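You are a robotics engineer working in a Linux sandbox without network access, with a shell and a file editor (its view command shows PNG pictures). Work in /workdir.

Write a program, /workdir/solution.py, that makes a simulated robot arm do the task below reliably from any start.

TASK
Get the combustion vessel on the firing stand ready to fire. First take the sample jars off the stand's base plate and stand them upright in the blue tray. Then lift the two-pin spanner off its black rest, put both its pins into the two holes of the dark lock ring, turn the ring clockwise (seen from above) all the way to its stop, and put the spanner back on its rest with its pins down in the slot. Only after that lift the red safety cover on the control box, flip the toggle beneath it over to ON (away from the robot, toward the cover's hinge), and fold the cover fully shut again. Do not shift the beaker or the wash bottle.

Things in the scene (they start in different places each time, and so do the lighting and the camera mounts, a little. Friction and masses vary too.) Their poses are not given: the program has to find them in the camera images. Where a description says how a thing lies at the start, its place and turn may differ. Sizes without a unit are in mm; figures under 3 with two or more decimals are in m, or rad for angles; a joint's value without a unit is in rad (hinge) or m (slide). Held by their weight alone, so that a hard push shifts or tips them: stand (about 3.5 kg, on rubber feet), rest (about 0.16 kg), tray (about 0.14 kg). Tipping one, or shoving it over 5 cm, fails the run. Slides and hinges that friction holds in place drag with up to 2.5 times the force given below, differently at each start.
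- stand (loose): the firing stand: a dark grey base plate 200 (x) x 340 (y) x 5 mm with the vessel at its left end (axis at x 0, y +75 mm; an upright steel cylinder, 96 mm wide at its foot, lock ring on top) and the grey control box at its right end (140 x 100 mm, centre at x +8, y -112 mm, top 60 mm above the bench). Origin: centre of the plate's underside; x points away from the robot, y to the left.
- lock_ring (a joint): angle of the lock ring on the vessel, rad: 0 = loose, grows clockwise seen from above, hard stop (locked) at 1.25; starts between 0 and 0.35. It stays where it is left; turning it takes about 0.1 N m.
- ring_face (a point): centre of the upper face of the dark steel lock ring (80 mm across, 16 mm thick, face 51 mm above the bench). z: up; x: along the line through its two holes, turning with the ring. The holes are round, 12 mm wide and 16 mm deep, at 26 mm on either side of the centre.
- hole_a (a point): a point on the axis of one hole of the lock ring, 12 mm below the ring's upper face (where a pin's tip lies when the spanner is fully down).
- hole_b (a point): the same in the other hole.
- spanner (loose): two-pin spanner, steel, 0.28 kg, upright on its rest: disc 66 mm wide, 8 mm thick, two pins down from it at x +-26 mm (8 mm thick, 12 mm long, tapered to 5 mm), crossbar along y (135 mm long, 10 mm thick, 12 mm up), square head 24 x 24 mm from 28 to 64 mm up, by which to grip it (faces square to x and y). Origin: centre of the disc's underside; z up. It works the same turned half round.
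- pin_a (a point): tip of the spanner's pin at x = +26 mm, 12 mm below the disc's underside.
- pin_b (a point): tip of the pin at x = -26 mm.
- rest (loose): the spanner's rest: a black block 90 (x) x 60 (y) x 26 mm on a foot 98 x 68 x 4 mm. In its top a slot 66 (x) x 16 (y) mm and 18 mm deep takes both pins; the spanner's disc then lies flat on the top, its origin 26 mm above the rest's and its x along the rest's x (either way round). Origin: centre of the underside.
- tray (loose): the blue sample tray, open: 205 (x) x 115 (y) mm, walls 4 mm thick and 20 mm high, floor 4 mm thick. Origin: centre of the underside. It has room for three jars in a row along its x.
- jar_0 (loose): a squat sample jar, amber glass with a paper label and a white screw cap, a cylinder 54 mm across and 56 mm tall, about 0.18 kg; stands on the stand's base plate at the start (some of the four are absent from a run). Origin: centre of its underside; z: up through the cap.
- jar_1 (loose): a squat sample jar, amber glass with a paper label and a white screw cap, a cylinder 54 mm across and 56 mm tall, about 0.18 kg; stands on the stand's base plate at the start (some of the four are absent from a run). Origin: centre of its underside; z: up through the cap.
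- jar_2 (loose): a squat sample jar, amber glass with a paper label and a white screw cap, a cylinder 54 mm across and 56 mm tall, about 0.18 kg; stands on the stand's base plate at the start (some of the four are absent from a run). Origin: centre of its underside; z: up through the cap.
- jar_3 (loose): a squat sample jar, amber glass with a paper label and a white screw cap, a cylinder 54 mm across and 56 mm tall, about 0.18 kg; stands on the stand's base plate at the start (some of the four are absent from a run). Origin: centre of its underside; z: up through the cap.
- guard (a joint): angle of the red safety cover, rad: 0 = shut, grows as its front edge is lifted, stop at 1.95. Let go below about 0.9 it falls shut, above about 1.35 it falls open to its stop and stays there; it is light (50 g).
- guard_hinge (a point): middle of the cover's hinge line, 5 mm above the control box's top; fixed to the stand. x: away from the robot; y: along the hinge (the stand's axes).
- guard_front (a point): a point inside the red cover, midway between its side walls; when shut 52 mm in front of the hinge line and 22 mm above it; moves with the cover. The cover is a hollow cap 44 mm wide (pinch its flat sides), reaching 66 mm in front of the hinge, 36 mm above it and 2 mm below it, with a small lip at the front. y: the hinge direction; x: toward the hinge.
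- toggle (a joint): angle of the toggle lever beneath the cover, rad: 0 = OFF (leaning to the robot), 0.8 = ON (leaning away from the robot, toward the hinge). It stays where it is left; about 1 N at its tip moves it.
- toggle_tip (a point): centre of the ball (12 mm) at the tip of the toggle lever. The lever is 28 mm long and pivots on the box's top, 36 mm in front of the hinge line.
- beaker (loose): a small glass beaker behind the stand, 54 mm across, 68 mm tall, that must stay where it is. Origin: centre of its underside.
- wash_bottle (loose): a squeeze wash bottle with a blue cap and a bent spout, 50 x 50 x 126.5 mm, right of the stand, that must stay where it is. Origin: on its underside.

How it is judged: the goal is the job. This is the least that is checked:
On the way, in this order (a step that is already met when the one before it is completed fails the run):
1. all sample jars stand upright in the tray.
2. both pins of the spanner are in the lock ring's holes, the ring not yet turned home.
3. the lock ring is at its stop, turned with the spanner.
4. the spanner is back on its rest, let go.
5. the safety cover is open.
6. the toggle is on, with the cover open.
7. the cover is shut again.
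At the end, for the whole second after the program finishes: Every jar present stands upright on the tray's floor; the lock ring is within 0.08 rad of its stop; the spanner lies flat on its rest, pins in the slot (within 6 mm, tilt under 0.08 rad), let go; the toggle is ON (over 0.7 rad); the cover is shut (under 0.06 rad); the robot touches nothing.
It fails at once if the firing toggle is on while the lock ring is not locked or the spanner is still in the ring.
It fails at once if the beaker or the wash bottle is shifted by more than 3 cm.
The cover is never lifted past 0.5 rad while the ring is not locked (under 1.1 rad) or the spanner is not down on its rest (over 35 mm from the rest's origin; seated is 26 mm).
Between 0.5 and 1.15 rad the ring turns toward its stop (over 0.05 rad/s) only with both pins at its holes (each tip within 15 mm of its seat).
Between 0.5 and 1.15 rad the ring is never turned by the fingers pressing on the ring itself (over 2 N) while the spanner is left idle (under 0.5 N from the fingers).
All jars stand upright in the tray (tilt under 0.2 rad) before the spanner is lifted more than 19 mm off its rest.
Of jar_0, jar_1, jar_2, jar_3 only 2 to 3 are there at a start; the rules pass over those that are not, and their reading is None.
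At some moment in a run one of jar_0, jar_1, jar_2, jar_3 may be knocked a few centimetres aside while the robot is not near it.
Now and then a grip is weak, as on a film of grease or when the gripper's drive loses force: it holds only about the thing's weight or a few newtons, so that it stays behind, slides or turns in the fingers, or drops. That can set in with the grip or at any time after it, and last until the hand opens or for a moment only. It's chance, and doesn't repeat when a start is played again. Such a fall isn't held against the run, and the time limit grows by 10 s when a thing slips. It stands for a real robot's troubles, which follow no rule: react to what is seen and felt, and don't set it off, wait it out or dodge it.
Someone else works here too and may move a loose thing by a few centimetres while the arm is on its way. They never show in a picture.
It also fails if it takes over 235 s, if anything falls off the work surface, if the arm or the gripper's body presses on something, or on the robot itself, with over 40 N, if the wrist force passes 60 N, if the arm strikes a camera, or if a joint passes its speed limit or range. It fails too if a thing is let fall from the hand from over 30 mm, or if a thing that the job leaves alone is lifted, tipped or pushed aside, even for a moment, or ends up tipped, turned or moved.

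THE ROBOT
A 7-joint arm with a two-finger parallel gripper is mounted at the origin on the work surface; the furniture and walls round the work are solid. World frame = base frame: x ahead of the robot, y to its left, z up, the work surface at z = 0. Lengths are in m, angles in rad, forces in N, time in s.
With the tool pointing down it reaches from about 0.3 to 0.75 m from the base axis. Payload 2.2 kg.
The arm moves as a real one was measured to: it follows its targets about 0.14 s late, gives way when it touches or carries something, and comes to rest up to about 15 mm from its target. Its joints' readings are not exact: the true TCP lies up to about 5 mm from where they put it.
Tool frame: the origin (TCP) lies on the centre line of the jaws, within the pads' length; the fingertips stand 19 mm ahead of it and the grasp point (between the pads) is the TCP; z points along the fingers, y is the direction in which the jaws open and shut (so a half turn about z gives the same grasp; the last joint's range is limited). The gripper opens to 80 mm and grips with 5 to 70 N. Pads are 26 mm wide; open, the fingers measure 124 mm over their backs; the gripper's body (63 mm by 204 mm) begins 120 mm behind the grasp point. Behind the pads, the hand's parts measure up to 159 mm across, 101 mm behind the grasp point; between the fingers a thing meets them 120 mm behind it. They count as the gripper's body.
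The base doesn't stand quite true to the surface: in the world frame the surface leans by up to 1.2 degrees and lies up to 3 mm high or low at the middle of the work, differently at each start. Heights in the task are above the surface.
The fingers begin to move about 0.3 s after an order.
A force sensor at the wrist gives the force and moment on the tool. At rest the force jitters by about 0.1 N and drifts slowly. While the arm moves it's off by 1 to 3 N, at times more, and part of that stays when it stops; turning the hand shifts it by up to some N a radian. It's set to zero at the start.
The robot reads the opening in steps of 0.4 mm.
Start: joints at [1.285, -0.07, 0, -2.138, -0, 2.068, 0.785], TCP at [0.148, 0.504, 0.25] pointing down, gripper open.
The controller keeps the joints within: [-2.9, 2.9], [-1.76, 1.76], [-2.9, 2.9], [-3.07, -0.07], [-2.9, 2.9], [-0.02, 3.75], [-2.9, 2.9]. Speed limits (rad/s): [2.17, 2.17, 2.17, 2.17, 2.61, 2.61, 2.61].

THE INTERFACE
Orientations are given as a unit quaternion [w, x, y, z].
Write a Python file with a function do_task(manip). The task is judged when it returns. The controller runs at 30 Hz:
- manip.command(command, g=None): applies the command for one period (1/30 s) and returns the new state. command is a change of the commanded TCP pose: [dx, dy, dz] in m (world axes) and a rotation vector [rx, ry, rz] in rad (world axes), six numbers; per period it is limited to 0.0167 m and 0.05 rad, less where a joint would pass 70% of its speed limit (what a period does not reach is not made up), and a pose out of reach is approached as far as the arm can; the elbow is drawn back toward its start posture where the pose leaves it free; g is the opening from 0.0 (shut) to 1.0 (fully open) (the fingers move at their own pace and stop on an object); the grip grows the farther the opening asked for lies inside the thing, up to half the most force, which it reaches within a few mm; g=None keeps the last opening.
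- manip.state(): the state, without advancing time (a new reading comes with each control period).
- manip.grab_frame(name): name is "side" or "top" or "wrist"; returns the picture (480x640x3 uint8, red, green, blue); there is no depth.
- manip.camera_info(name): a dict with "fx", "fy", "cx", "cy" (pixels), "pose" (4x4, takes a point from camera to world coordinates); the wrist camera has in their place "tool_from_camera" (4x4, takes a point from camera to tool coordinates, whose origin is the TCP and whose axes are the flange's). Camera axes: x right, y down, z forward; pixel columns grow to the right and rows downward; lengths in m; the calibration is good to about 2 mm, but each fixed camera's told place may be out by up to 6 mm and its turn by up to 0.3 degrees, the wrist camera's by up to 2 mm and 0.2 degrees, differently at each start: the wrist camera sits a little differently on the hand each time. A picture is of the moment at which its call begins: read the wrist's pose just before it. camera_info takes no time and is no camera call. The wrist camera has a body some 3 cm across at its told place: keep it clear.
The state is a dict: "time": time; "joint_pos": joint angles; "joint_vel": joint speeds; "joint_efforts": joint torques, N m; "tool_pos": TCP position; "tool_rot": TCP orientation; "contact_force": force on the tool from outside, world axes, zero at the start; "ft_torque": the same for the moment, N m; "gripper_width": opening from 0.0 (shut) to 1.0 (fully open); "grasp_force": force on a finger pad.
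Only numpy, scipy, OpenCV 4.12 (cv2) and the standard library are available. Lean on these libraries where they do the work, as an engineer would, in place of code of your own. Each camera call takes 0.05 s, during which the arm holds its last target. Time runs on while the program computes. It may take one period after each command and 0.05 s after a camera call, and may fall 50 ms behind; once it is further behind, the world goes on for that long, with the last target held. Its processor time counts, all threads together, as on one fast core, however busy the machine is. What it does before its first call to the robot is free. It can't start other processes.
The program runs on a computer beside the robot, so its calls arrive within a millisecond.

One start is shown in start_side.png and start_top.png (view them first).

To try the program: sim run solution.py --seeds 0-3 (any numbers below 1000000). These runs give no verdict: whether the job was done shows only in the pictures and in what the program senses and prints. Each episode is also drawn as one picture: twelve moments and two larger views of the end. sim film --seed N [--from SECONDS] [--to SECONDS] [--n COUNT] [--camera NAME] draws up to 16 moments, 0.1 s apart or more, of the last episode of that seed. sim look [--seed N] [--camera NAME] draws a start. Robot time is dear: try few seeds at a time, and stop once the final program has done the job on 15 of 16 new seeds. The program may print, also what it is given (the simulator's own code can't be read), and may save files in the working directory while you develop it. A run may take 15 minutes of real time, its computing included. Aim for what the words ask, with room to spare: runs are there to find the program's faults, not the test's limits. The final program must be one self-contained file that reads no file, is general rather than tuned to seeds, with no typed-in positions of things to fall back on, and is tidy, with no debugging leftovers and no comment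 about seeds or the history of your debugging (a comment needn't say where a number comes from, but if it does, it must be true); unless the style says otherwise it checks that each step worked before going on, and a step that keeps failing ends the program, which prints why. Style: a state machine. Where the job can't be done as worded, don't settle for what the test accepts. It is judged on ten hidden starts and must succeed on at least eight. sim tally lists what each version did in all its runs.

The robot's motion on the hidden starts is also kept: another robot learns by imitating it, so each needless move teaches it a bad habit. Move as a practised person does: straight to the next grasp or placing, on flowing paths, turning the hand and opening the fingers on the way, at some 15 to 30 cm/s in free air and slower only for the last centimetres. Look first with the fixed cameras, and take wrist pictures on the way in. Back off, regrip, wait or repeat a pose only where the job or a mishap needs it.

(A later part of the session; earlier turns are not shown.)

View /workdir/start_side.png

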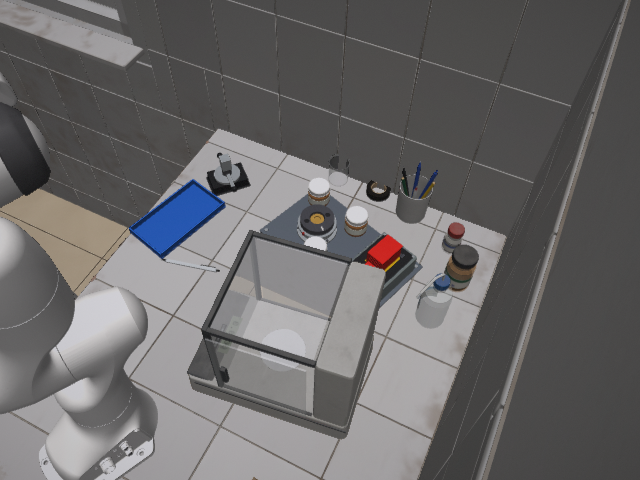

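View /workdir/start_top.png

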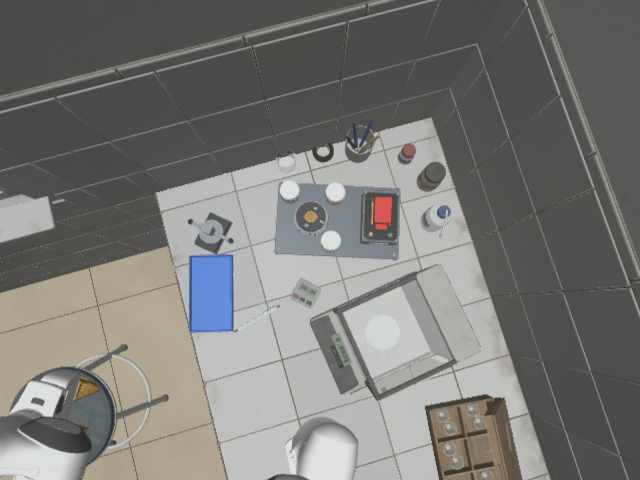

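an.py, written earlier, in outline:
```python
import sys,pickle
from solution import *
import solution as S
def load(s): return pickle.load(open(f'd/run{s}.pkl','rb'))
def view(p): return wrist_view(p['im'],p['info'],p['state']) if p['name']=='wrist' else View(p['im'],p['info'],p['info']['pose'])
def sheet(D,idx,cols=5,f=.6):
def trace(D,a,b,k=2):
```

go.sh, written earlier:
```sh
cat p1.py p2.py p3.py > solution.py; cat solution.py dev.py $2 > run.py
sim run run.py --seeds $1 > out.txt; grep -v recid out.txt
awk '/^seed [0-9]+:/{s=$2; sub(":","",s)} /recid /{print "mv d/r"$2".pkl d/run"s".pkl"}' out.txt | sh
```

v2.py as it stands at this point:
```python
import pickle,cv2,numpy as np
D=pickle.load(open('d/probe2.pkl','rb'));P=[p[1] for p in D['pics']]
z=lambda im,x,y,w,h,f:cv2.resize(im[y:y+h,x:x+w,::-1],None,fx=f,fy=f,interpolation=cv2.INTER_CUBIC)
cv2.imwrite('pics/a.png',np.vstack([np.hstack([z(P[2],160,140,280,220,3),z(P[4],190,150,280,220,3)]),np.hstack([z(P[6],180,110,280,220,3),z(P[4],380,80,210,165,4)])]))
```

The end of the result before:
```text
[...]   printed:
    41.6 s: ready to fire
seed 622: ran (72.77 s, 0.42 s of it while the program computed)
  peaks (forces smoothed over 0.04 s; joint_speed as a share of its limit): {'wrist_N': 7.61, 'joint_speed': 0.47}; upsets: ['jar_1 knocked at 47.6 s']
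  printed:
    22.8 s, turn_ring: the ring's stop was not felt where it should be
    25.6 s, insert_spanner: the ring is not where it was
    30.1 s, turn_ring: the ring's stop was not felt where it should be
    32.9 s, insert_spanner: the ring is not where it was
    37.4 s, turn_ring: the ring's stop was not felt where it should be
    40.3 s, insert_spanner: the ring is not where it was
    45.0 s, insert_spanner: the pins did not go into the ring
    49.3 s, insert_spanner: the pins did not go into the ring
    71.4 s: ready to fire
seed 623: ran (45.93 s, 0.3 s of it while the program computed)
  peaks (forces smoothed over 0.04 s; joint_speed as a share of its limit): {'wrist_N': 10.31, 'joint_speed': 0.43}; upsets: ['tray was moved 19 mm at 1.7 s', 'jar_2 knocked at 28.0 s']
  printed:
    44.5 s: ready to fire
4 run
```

```bash
cd /workdir && sh go.sh 622 && python3 an.py 622 | grep -vE "CAP|TRAY|COVER|TOGGLE"
```

```text
seed 622: ran (41.7 s, 0.4 s of it while the program computed)
  peaks (forces smoothed over 0.04 s; joint_speed as a share of its limit): {'wrist_N': 7.45, 'joint_speed': 0.38}
  printed:
    40.1 s: ready to fire
    end 40.2
seed 622 drawn, picture: /workdir/pics/film_129_622.png
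1 run
0.00 survey
0.36 fetch_jar
4.46 place_jar
7.26 touch 15.4 mm above target; off [ 0.   0.   0.   0.9 -0.   0.6]
7.71 fetch_jar
10.31 place_jar
13.21 touch 14.7 mm above target; off [ 0.   0.   0.  -3.6 -3.3 -0.6]
13.66 fetch_spanner
16.31 insert_spanner
19.73 touch 11.8 mm above target; off [ 0.   0.   0.  -1.3  1.1  4.4]
19.73 turn_ring
22.06 return_spanner
26.04 touch 12.0 mm above target; off [ 0.   0.   0.   1.  -2.2  1.4]
26.49 reach_cover
29.48 open_cover
32.74 flip_toggle
35.09 release_toggle
35.77 close_cover
40.16 check_all
0 0.0 LOADED_REST [396.8 300.3   0.    3.6   0.    0. ] 1.00
0 0.0 BRASS_BOSS [587.4  95.5  51.    0.    0.    0. ] 1.00
1 2.7 RING [ 584.9  100.1   51.  -397.2    0.     0. ] 0.96
2 3.2 RING [ 585.2   98.6   45.7 -397.7    0.     0. ] 0.97
6 8.7 RING [ 584.1   97.7   45.7 -397.4    0.     0. ] 0.25
7 9.1 RING [ 583.6   98.3   45.7 -400.5    0.     0. ] 1.00
11 14.6 LOADED_REST [391.6 301.9 -10.2  -1.6   0.    0. ] 0.97
12 14.9 LOADED_REST [393.  302.1 -10.2  -6.8   0.    0. ] 0.97
13 16.3 SPANNER [394.  303.   17.5  -3.8   0.    0.5] 1.00
13 16.3 HEAD_EDGE [394.  303.   29.5  -3.8   8.9   0.5] 1.00
14 17.7 SPANNER [ 489.8  192.    83.1 -226.5    5.4   -2. ] 1.00
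14 17.7 HEAD_EDGE [ 489.9  192.    95.1 -226.5    2.7   -2. ] 1.00
14 17.7 RING [ 585.6   98.2   45.7 -389.8    0.     0. ] 0.92
15 18.0 SPANNER [ 536.1  143.3   83.5 -320.     0.9   -1.6] 1.00
15 18.0 HEAD_EDGE [ 536.1  143.3   95.5 -320.     1.3   -1.6] 1.00
15 18.0 RING [ 585.3   98.7   45.5 -399.1    0.     0. ] 0.98
16 18.3 SPANNER [ 568.4  110.6   83.7 -379.     0.4   -0.1] 1.00
16 18.3 HEAD_EDGE [ 568.4  110.6   95.7 -379.    -6.5   -0.1] 0.80
16 18.3 RING [ 585.2   99.    45.5 -403.8    0.     0. ] 0.97
17 24.5 SPANNER [403.8 290.2  81.6 -96.5  -4.   -0.7] 1.00
17 24.5 HEAD_EDGE [403.7 290.2  93.6 -96.5   3.2  -0.7] 1.00
17 24.5 REST [393.8 302.3  -8.3  -6.8   0.    0. ] 0.95
18 26.4 SPANNER [394.5 302.6  17.7  -5.5   0.    0. ] 1.00
19 28.4 RING [  584.9    99.3    44.5 -1514.7     0.      0. ] 0.98
19 28.4 RING [  584.9    99.3    45.5 -1512.8     0.      0. ] 0.98
20 29.0 RING [  584.4   100.8    45.3 -1515.4     0.      0. ] 0.98
21 29.4 RING [  584.3   101.5    45.3 -1516.6     0.      0. ] 0.79
25 40.2 LOADED_REST [398.2 306.  -27.   -4.    0.    0. ] 1.00
```

```bash
cd /workdir && ls pics/*_622.png; sim tally | tail -30
```

View /workdir/pics/film_128_622.png

```text
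pics/film_128_622.png
pics/film_129_622.png
versions 1-33: 104 runs
version 34, solution.py: 4 runs, on seeds 500-503; peak wrist force 10 N, highest fall 0 mm, largest shift of a thing to be left alone 0 mm
version 35, run.py: 1 runs, on seeds 501; peak wrist force 5 N, highest fall 0 mm, largest shift of a thing to be left alone 0 mm
version 36, run.py: 1 runs, on seeds 501; peak wrist force 42 N, highest fall 0 mm, largest shift of a thing to be left alone 0 mm
version 37, run.py: 1 runs, on seeds 501; peak wrist force 10 N, highest fall 0 mm, largest shift of a thing to be left alone 0 mm
version 38, run.py: 2 runs, on seeds 501,600; peak wrist force 10 N, highest fall 0 mm, largest shift of a thing to be left alone 0 mm
version 39, solution.py: 4 runs, on seeds 600-603; peak wrist force 10 N, highest fall 0 mm, largest shift of a thing to be left alone 0 mm
version 40, run.py: 1 runs, on seeds 600; peak wrist force 10 N, highest fall 0 mm, largest shift of a thing to be left alone 0 mm
version 41, solution.py: 4 runs, on seeds 610-613; peak wrist force 9 N, highest fall 0 mm, largest shift of a thing to be left alone 0 mm
version 42, run.py: 1 runs, on seeds 613; peak wrist force 6 N, highest fall 0 mm, largest shift of a thing to be left alone 0 mm
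version 43, run.py: 1 runs, on seeds 613; peak wrist force 6 N, highest fall 0 mm, largest shift of a thing to be left alone 0 mm
version 44, solution.py as it stands: 4 runs, on seeds 620-623; peak wrist force 10 N, highest fall 0 mm, largest shift of a thing to be left alone 0 mm
version 45, run.py: 1 runs, on seeds 622; peak wrist force 8 N, highest fall 0 mm, largest shift of a thing to be left alone 0 mm
```

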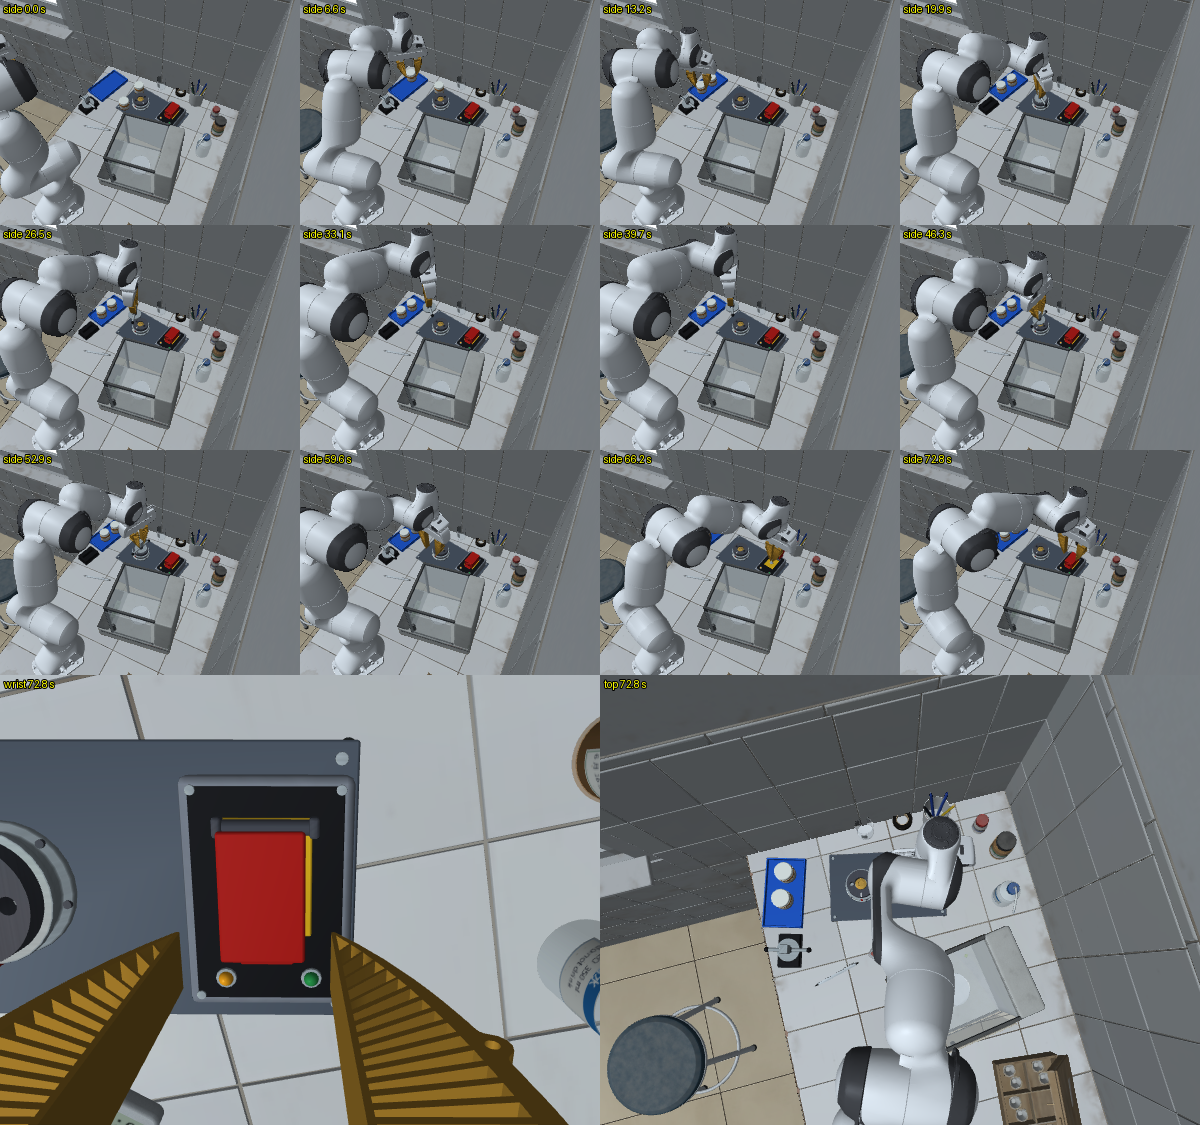

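```bash
cd /workdir && python3 - <<'E'
import cv2,numpy as np
a=cv2.imread('pics/film_128_622.png');b=cv2.imread('pics/film_129_622.png')
def c(a,i): r,q=divmod(i,4); return cv2.resize(a[r*225+50:r*225+130,q*300+100:q*300+180],None,fx=5,fy=5,interpolation=cv2.INTER_CUBIC)
cv2.imwrite('pics/a.png',np.vstack([np.hstack([c(a,i) for i in (3,4,5,6)]),np.hstack([c(a,7),c(a,8),c(b,5),c(b,6)])]))
E
python3 -c "
from an import *
D=load(622); trace(D,18.3,22.6,2)"; sed -n '/def spanner_lean/,/def fetch_spanner/p' p4.py
```

View /workdir/pics/a.png

```text
18.31 insert_s 0 [ 567.4  110.3  128.5 -384.7   -6.8   -0. ] [ 14.2  -9.3  -4.6 -12.2  -0.2   0.1] [ 1.  -1.1 -2.4] 0.01 w22.2 g14.0 F35.0
18.43 insert_s 0 [ 574.8  102.7  124.9 -399.5   -7.5   -2.7] [ 9.1 -3.9 -5.4 -4.7  1.4  2.7] [ 0.7 -0.8 -3. ] 0.02 w22.2 g14.0 F35.0
18.49 insert_s 0 [ 577.   101.1  122.4 -405.2   -5.5   -3.2] [ 7.4 -2.7 -6.2 -1.7  1.3  3.2] [ 0.3 -0.6 -3.2] 0.01 w22.2 g14.0 F35.0
18.56 insert_s 0 [ 579.3   99.9  119.8 -409.3   -3.2   -3.1] [ 5.1 -1.4 -6.   0.9  1.1  3.1] [ 1.  -0.3 -2.6] 0.01 w22.2 g14.0 F35.0
18.62 insert_s 0 [ 581.    98.8  117.2 -411.4   -0.7   -3.9] [ 3.4 -0.1 -4.6  2.   0.2  3.9] [ 0.3 -0.1 -3.1] 0.00 w22.2 g14.0 F35.0
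18.69 insert_s 0 [ 582.    98.1  114.7 -412.2    1.8   -4.8] [ 2.4  0.5 -2.4  2.6 -2.1  4.8] [ 0.7 -0.6 -3. ] 0.01 w22.2 g14.0 F35.0
18.76 insert_s 0 [ 582.5   98.1  112.7 -412.3    4.1   -5.3] [ 1.9  0.6 -0.4  2.7 -4.3  5.3] [ 0.2 -0.6 -3.6] 0.01 w22.2 g14.0 F35.0
18.82 insert_s 0 [ 583.1   98.6  111.5 -411.7    4.8   -4.7] [ 1.3 -0.   0.8  2.1 -5.   4.7] [-0.1 -0.4 -3.5] 0.01 w22.2 g14.0 F35.0
18.89 insert_s 0 [ 583.7   99.3  111.4 -410.8    4.4   -3.2] [ 0.7 -0.7  0.6  1.2 -4.6  3.1] [-0.  -0.1 -3.3] 0.00 w22.2 g14.0 F35.0
18.96 insert_s 0 [ 584.4   99.6  111.8 -410.1    3.6   -1.3] [-0.1 -1.  -0.6  0.5 -3.8  1.3] [-0.1  0.1 -3. ] 0.02 w22.2 g14.0 F35.0
19.02 insert_s 0 [ 585.2   99.4  112.1 -410.     2.3    0.6] [-0.8 -0.7 -2.   0.5 -2.6 -0.6] [ 0.2 -0.2 -2.8] 0.00 w22.2 g14.0 F35.0
19.09 insert_s 0 [ 585.7   98.9  112.1 -410.5    1.8    2. ] [-1.3 -0.3 -3.6  0.9 -2.  -2. ] [ 0.3 -0.5 -2.9] 0.01 w22.2 g14.0 F35.0
19.16 insert_s 0 [ 586.    98.7  112.  -411.1    1.6    3.1] [-1.6 -0.1 -5.5  1.5 -1.9 -3.1] [ 0.2 -0.6 -2.8] 0.01 w22.2 g14.0 F35.0
19.23 insert_s 0 [ 586.2   99.   111.3 -411.1    1.4    4.1] [-1.8 -0.3 -7.1  1.5 -1.6 -4.1] [ 0.3 -0.4 -2.5] -0.00 w22.2 g14.0 F35.0
19.29 insert_s 0 [ 586.3   99.4  109.5 -410.5    0.9    4.9] [-1.9 -0.8 -7.9  0.9 -1.1 -4.9] [ 0.3 -0.2 -2.6] -0.00 w22.2 g14.0 F35.0
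19.36 insert_s 0 [ 585.7   99.7  106.5 -409.9    1.1    4.9] [-1.3 -1.1 -7.8  0.4 -1.3 -4.9] [ 0.1 -0.8 -2.7] 0.01 w22.2 g14.0 F35.0
19.43 insert_s 0 [ 584.8   99.6  103.  -409.9    2.2    4.2] [-0.4 -1.  -7.3  0.3 -2.4 -4.2] [-0.1 -0.2 -3.1] 0.01 w22.2 g14.0 F35.0
19.49 insert_s 0 [ 584.1   99.2   99.7 -410.2    3.3    3.3] [ 0.3 -0.6 -6.9  0.7 -3.5 -3.3] [-0.  -0.2 -3. ] 0.01 w22.2 g14.0 F35.0
19.56 insert_s 0 [ 584.    98.9   96.8 -410.8    3.4    3. ] [ 0.4 -0.2 -6.9  1.2 -3.6 -3. ] [-0.4 -0.5 -3.1] 0.01 w22.2 g14.0 F35.0
19.62 insert_s 0 [ 584.4   98.7   94.1 -411.1    2.5    3.4] [ 0.  -0.1 -6.9  1.5 -2.7 -3.4] [ 0.  -0.4 -3. ] 0.01 w22.2 g14.0 F35.0
19.69 insert_s 0 [ 584.6   98.8   91.3 -411.     1.5    4. ] [-0.3 -0.1 -6.6  1.5 -1.7 -4. ] [ 0.4 -0.6 -3.1] 0.01 w22.2 g14.0 F35.0
19.76 turn_rin 1 [ 585.3   99.2   90.2 -409.8   -0.7    5. ] [-0.4 -0.2 -0.1 -0.3  0.4 -5. ] [ 0.2 -0.6  3. ] -0.01 w22.2 g14.0 F35.0
19.82 turn_rin 1 [ 585.5   99.3   90.3 -408.8   -1.6    5.2] [-0.7 -0.3 -0.2 -6.1  1.4 -5.2] [-0.5 -0.7  2.2] -0.00 w22.2 g14.0 F35.0
19.89 turn_rin 1 [ 585.5   99.2   90.3 -408.9   -1.5    5.4] [ -0.7  -0.3  -0.2 -16.2   1.2  -5.4] [-0.6 -0.3  2.3] -0.01 w22.2 g14.0 F35.0
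19.96 turn_rin 1 [ 585.5   99.2   90.4 -409.2   -1.2    5.8] [ -0.7  -0.2  -0.2 -32.3   1.   -5.8] [-0.8 -0.2  2.3] -0.01 w22.2 g14.0 F35.0
20.02 turn_rin 1 [ 585.6   99.1   90.4 -413.9   -1.1    6.1] [ -0.8  -0.1  -0.2 -50.5   0.9  -6.1] [-0.  -0.2  1.6] 0.01 w22.2 g14.0 F35.0
20.09 turn_rin 1 [ 585.8   99.    90.5 -427.8   -1.6    6.6] [ -1.    0.   -0.3 -66.2   1.4  -6.6] [ 0.5 -0.5  0.8] 0.04 w22.2 g14.0 F35.0
20.16 turn_rin 1 [ 586.    98.8   90.5 -449.4   -1.9    6.9] [ -1.3   0.2  -0.4 -80.5   1.7  -6.9] [ 0.4 -0.7  0.1] 0.03 w22.2 g14.0 F35.0
20.23 turn_rin 1 [ 586.    98.7   90.5 -477.    -1.9    6.8] [ -1.3   0.4  -0.4 -95.1   1.6  -6.8] [-1.6 -2.1  0.5] 0.11 w22.2 g14.0 F35.0
20.29 turn_rin 1 [ 586.1   98.2   90.5 -509.9   -1.8    6.3] [  -1.3    0.9   -0.4 -110.2    1.6   -6.3] [-1.9 -0.9  1. ] 0.18 w22.2 g14.0 F35.0
20.36 turn_rin 1 [ 586.    98.2   90.5 -548.9   -1.5    6.4] [  -1.3    0.9   -0.3 -124.2    1.3   -6.4] [-2.  -2.   1.8] 0.17 w22.2 g14.0 F35.0
20.43 turn_rin 1 [ 586.    98.2   90.5 -594.4   -1.1    6.4] [  -1.3    1.    -0.3 -136.3    0.9   -6.4] [-2.4 -2.2  1.5] 0.21 w22.2 g14.0 F35.0
20.49 turn_rin 1 [ 586.    98.1   90.5 -645.4   -0.8    6.3] [  -1.3    1.2   -0.3 -146.4    0.5   -6.3] [-2.1 -1.6  2.1] 0.19 w22.2 g14.0 F35.0
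20.56 turn_rin 1 [ 586.    98.    90.5 -700.9   -0.4    6.2] [  -1.3    1.3   -0.3 -154.5    0.1   -6.2] [-2.1 -2.2  1.4] 0.19 w22.2 g14.0 F35.0
20.62 turn_rin 1 [ 585.9   97.9   90.5 -760.1    0.1    6.1] [  -1.3    1.5   -0.3 -160.8   -0.3   -6.1] [-2.1 -0.9  2.3] 0.19 w22.2 g14.0 F35.0
20.69 turn_rin 1 [ 585.9   97.9   90.4 -822.1    0.5    5.9] [  -1.2    1.6   -0.3 -165.    -0.7   -5.9] [-2.3 -1.4  2.6] 0.19 w22.2 g14.0 F35.0
20.76 turn_rin 1 [ 585.9   97.8   90.5 -885.7    0.4    5.4] [  -1.2    1.7   -0.3 -167.1   -0.6   -5.4] [-1.8 -0.8  1.5] 0.20 w22.2 g14.0 F35.0
20.82 turn_rin 1 [ 585.8   97.8   90.5 -950.3   -0.1    4.7] [  -1.1    1.9   -0.4 -166.9   -0.2   -4.7] [-1.8 -1.2  0.4] 0.18 w22.2 g14.0 F35.0
20.89 turn_rin 1 [  585.8    97.7    90.6 -1014.7    -0.9     4.1] [  -1.1    1.9   -0.5 -164.7    0.7   -4.1] [-1.4 -0.5 -1.1] 0.18 w22.2 g14.0 F35.0
20.96 turn_rin 1 [  585.7    97.6    90.6 -1077.9    -1.9     3.5] [  -1.     2.1   -0.4 -160.2    1.7   -3.5] [-1.2 -1.  -1.8] 0.19 w22.2 g14.0 F35.0
21.02 turn_rin 1 [  585.6    97.6    90.6 -1139.1    -2.9     3.3] [  -0.9    2.2   -0.5 -153.8    2.7   -3.3] [-1.  -0.7 -1.4] 0.17 w22.2 g14.0 F35.0
21.09 turn_rin 1 [  585.5    97.5    90.6 -1197.3    -3.8     3.1] [  -0.8    2.3   -0.5 -145.7    3.6   -3.1] [-1.3 -1.1 -2.1] 0.18 w22.2 g14.0 F35.0
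21.16 turn_rin 1 [  585.5    97.5    90.6 -1252.     -4.6     3.1] [  -0.7    2.4   -0.5 -137.4    4.4   -3.1] [-1.8 -0.9 -1.7] 0.17 w22.2 g14.0 F35.0
21.23 turn_rin 1 [  585.4    97.5    90.6 -1303.1    -5.2     3.2] [  -0.7    2.4   -0.5 -128.8    4.9   -3.2] [-2.1 -0.8 -2. ] 0.17 w22.2 g14.0 F35.0
21.29 turn_rin 1 [  585.3    97.5    90.6 -1350.4    -5.3     3.4] [  -0.6    2.5   -0.5 -120.     5.    -3.4] [-1.6 -0.7 -1.7] 0.18 w22.2 g14.0 F35.0
21.36 turn_rin 1 [  585.3    97.4    90.6 -1393.8    -5.      3.5] [  -0.5    2.5   -0.5 -110.9    4.8   -3.5] [-1.3 -0.7 -1.7] 0.16 w22.2 g14.0 F35.0
21.43 turn_rin 1 [  585.3    97.4    90.6 -1433.2    -4.8     3.6] [  -0.5    2.6   -0.5 -101.7    4.5   -3.6] [-1.2 -0.8 -1.4] 0.16 w22.2 g14.0 F35.0
21.49 turn_rin 1 [  585.2    97.4    90.6 -1468.4    -4.6     3.5] [ -0.4   2.6  -0.5 -92.6   4.4  -3.6] [-1.5 -0.8 -1.2] 0.16 w22.2 g14.0 F35.0
21.56 turn_rin 1 [  585.2    97.4    90.6 -1499.6    -4.5     3.6] [ -0.4   2.6  -0.5 -83.6   4.3  -3.6] [-1.8 -1.  -1.2] 0.15 w22.2 g14.0 F35.0
21.62 turn_rin 1 [  585.1    97.4    90.6 -1526.9    -4.4     3.6] [ -0.3   2.6  -0.4 -75.1   4.2  -3.6] [-2.  -0.8 -0.9] 0.16 w22.2 g14.0 F35.0
21.69 turn_rin 1 [  585.1    97.4    90.6 -1550.6    -4.3     3.6] [ -0.3   2.7  -0.4 -69.9   4.1  -3.6] [-2.3 -1.  -0.6] 0.16 w22.2 g14.0 F35.0
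21.76 turn_rin 1 [  585.1    97.4    90.6 -1572.     -4.3     3.6] [ -0.3   2.7  -0.4 -67.6   4.   -3.6] [-2.1 -0.9 -0.6] 0.16 w22.2 g14.0 F35.0
21.82 turn_rin 1 [  585.1    97.4    90.6 -1592.3    -4.2     3.7] [ -0.2   2.7  -0.4 -66.8   4.   -3.7] [-2.1 -1.  -0.6] 0.16 w22.2 g14.0 F35.0
21.89 turn_rin 1 [  585.1    97.4    90.6 -1611.8    -4.1     3.6] [ -0.2   2.7  -0.4 -66.6   3.9  -3.7] [-2.  -0.9 -0.3] 0.15 w22.2 g14.0 F35.0
21.96 turn_rin 1 [  585.     97.4    90.6 -1629.7    -4.1     3.6] [ -0.1   2.7  -0.4 -67.3   3.9  -3.6] [-2.2 -0.6  0.1] 0.36 w22.2 g14.0 F35.0
22.02 turn_rin 1 [  585.     97.4    90.5 -1644.4    -4.1     3.5] [ -0.1   2.8  -0.4 -70.1   3.9  -3.5] [-2.2 -0.4 -0.1] 0.54 w22.2 g14.0 F35.1
22.09 return_s 1 [  585.     97.4    90.5 -1657.7    -4.      3.6] [-0.1  2.7 -0.2  7.3  3.8 -3.6] [-2.3 -1.   0. ] 0.66 w22.6 g14.0 F35.2
22.16 return_s 1 [  584.9    97.7    90.5 -1654.     -3.9     3.5] [-0.   2.5  1.4 12.1  3.7 -3.6] [-1.7 -2.9 -0.7] 0.54 w22.2 g14.0 F35.1
22.23 return_s 1 [  584.9    97.6    90.5 -1639.2    -3.9     3.5] [-0.   2.5  4.8 11.6  3.7 -3.5] [-1.6 -2.2 -1.2] 0.34 w22.2 g14.0 F34.9
22.29 return_s 1 [  584.9    97.7    90.5 -1630.7    -3.9     3.4] [-0.   2.4 10.  15.4  3.7 -3.4] [-1.3 -2.4 -1.8] 0.24 w22.2 g14.0 F34.9
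22.36 return_s 1 [  584.9    97.9    90.7 -1625.2    -3.9     3.1] [ 0.   2.2 16.  13.9  3.6 -3.1] [-0.3 -2.  -4.6] 0.20 w22.2 g14.0 F35.0
22.43 return_s 1 [  584.9    98.6    92.3 -1620.9    -3.3     1.6] [-0.   1.5 21.   9.6  3.1 -1.7] [-0.2 -1.1 -5.1] 0.12 w22.2 g14.0 F35.0
22.49 return_s 1 [  585.     99.9    96.7 -1617.2    -1.7    -0.9] [-0.1  0.2 22.7  6.   1.4  0.9] [-0.3 -0.7 -5.3] 0.07 w22.2 g14.0 F35.0
22.56 return_s 0 [  586.    101.2   104.2 -1614.8     1.3    -0.2] [-1.4 -0.8 20.1  5.9 -1.5  0.2] [-0.1 -0.4 -3.7] 0.01 w22.2 g14.0 F35.0
    def spanner_lean(self):
        """Lean of the hand on the spanner's head. Leaning forward spares the last joint's range
        at the end of the turn; leaning back keeps the camera off a wall behind the rest."""
        scene, leans = self.scene, np.arange(-0.2, 0.21, 0.01)
        joint = last_joint(scene.ring, scene.locked_yaw - PIN_PLAY - 0.05) - 1.5 * leans
        gap = scene.furniture_gap(scene.spanner + np.outer(leans, pose(pitch=1)))
        return leans[np.argmin(np.abs(leans) + 40 * shortfall(-joint, -2.78) + 500 * shortfall(gap, 0.010))]

    def fetch_spanner(self):
```

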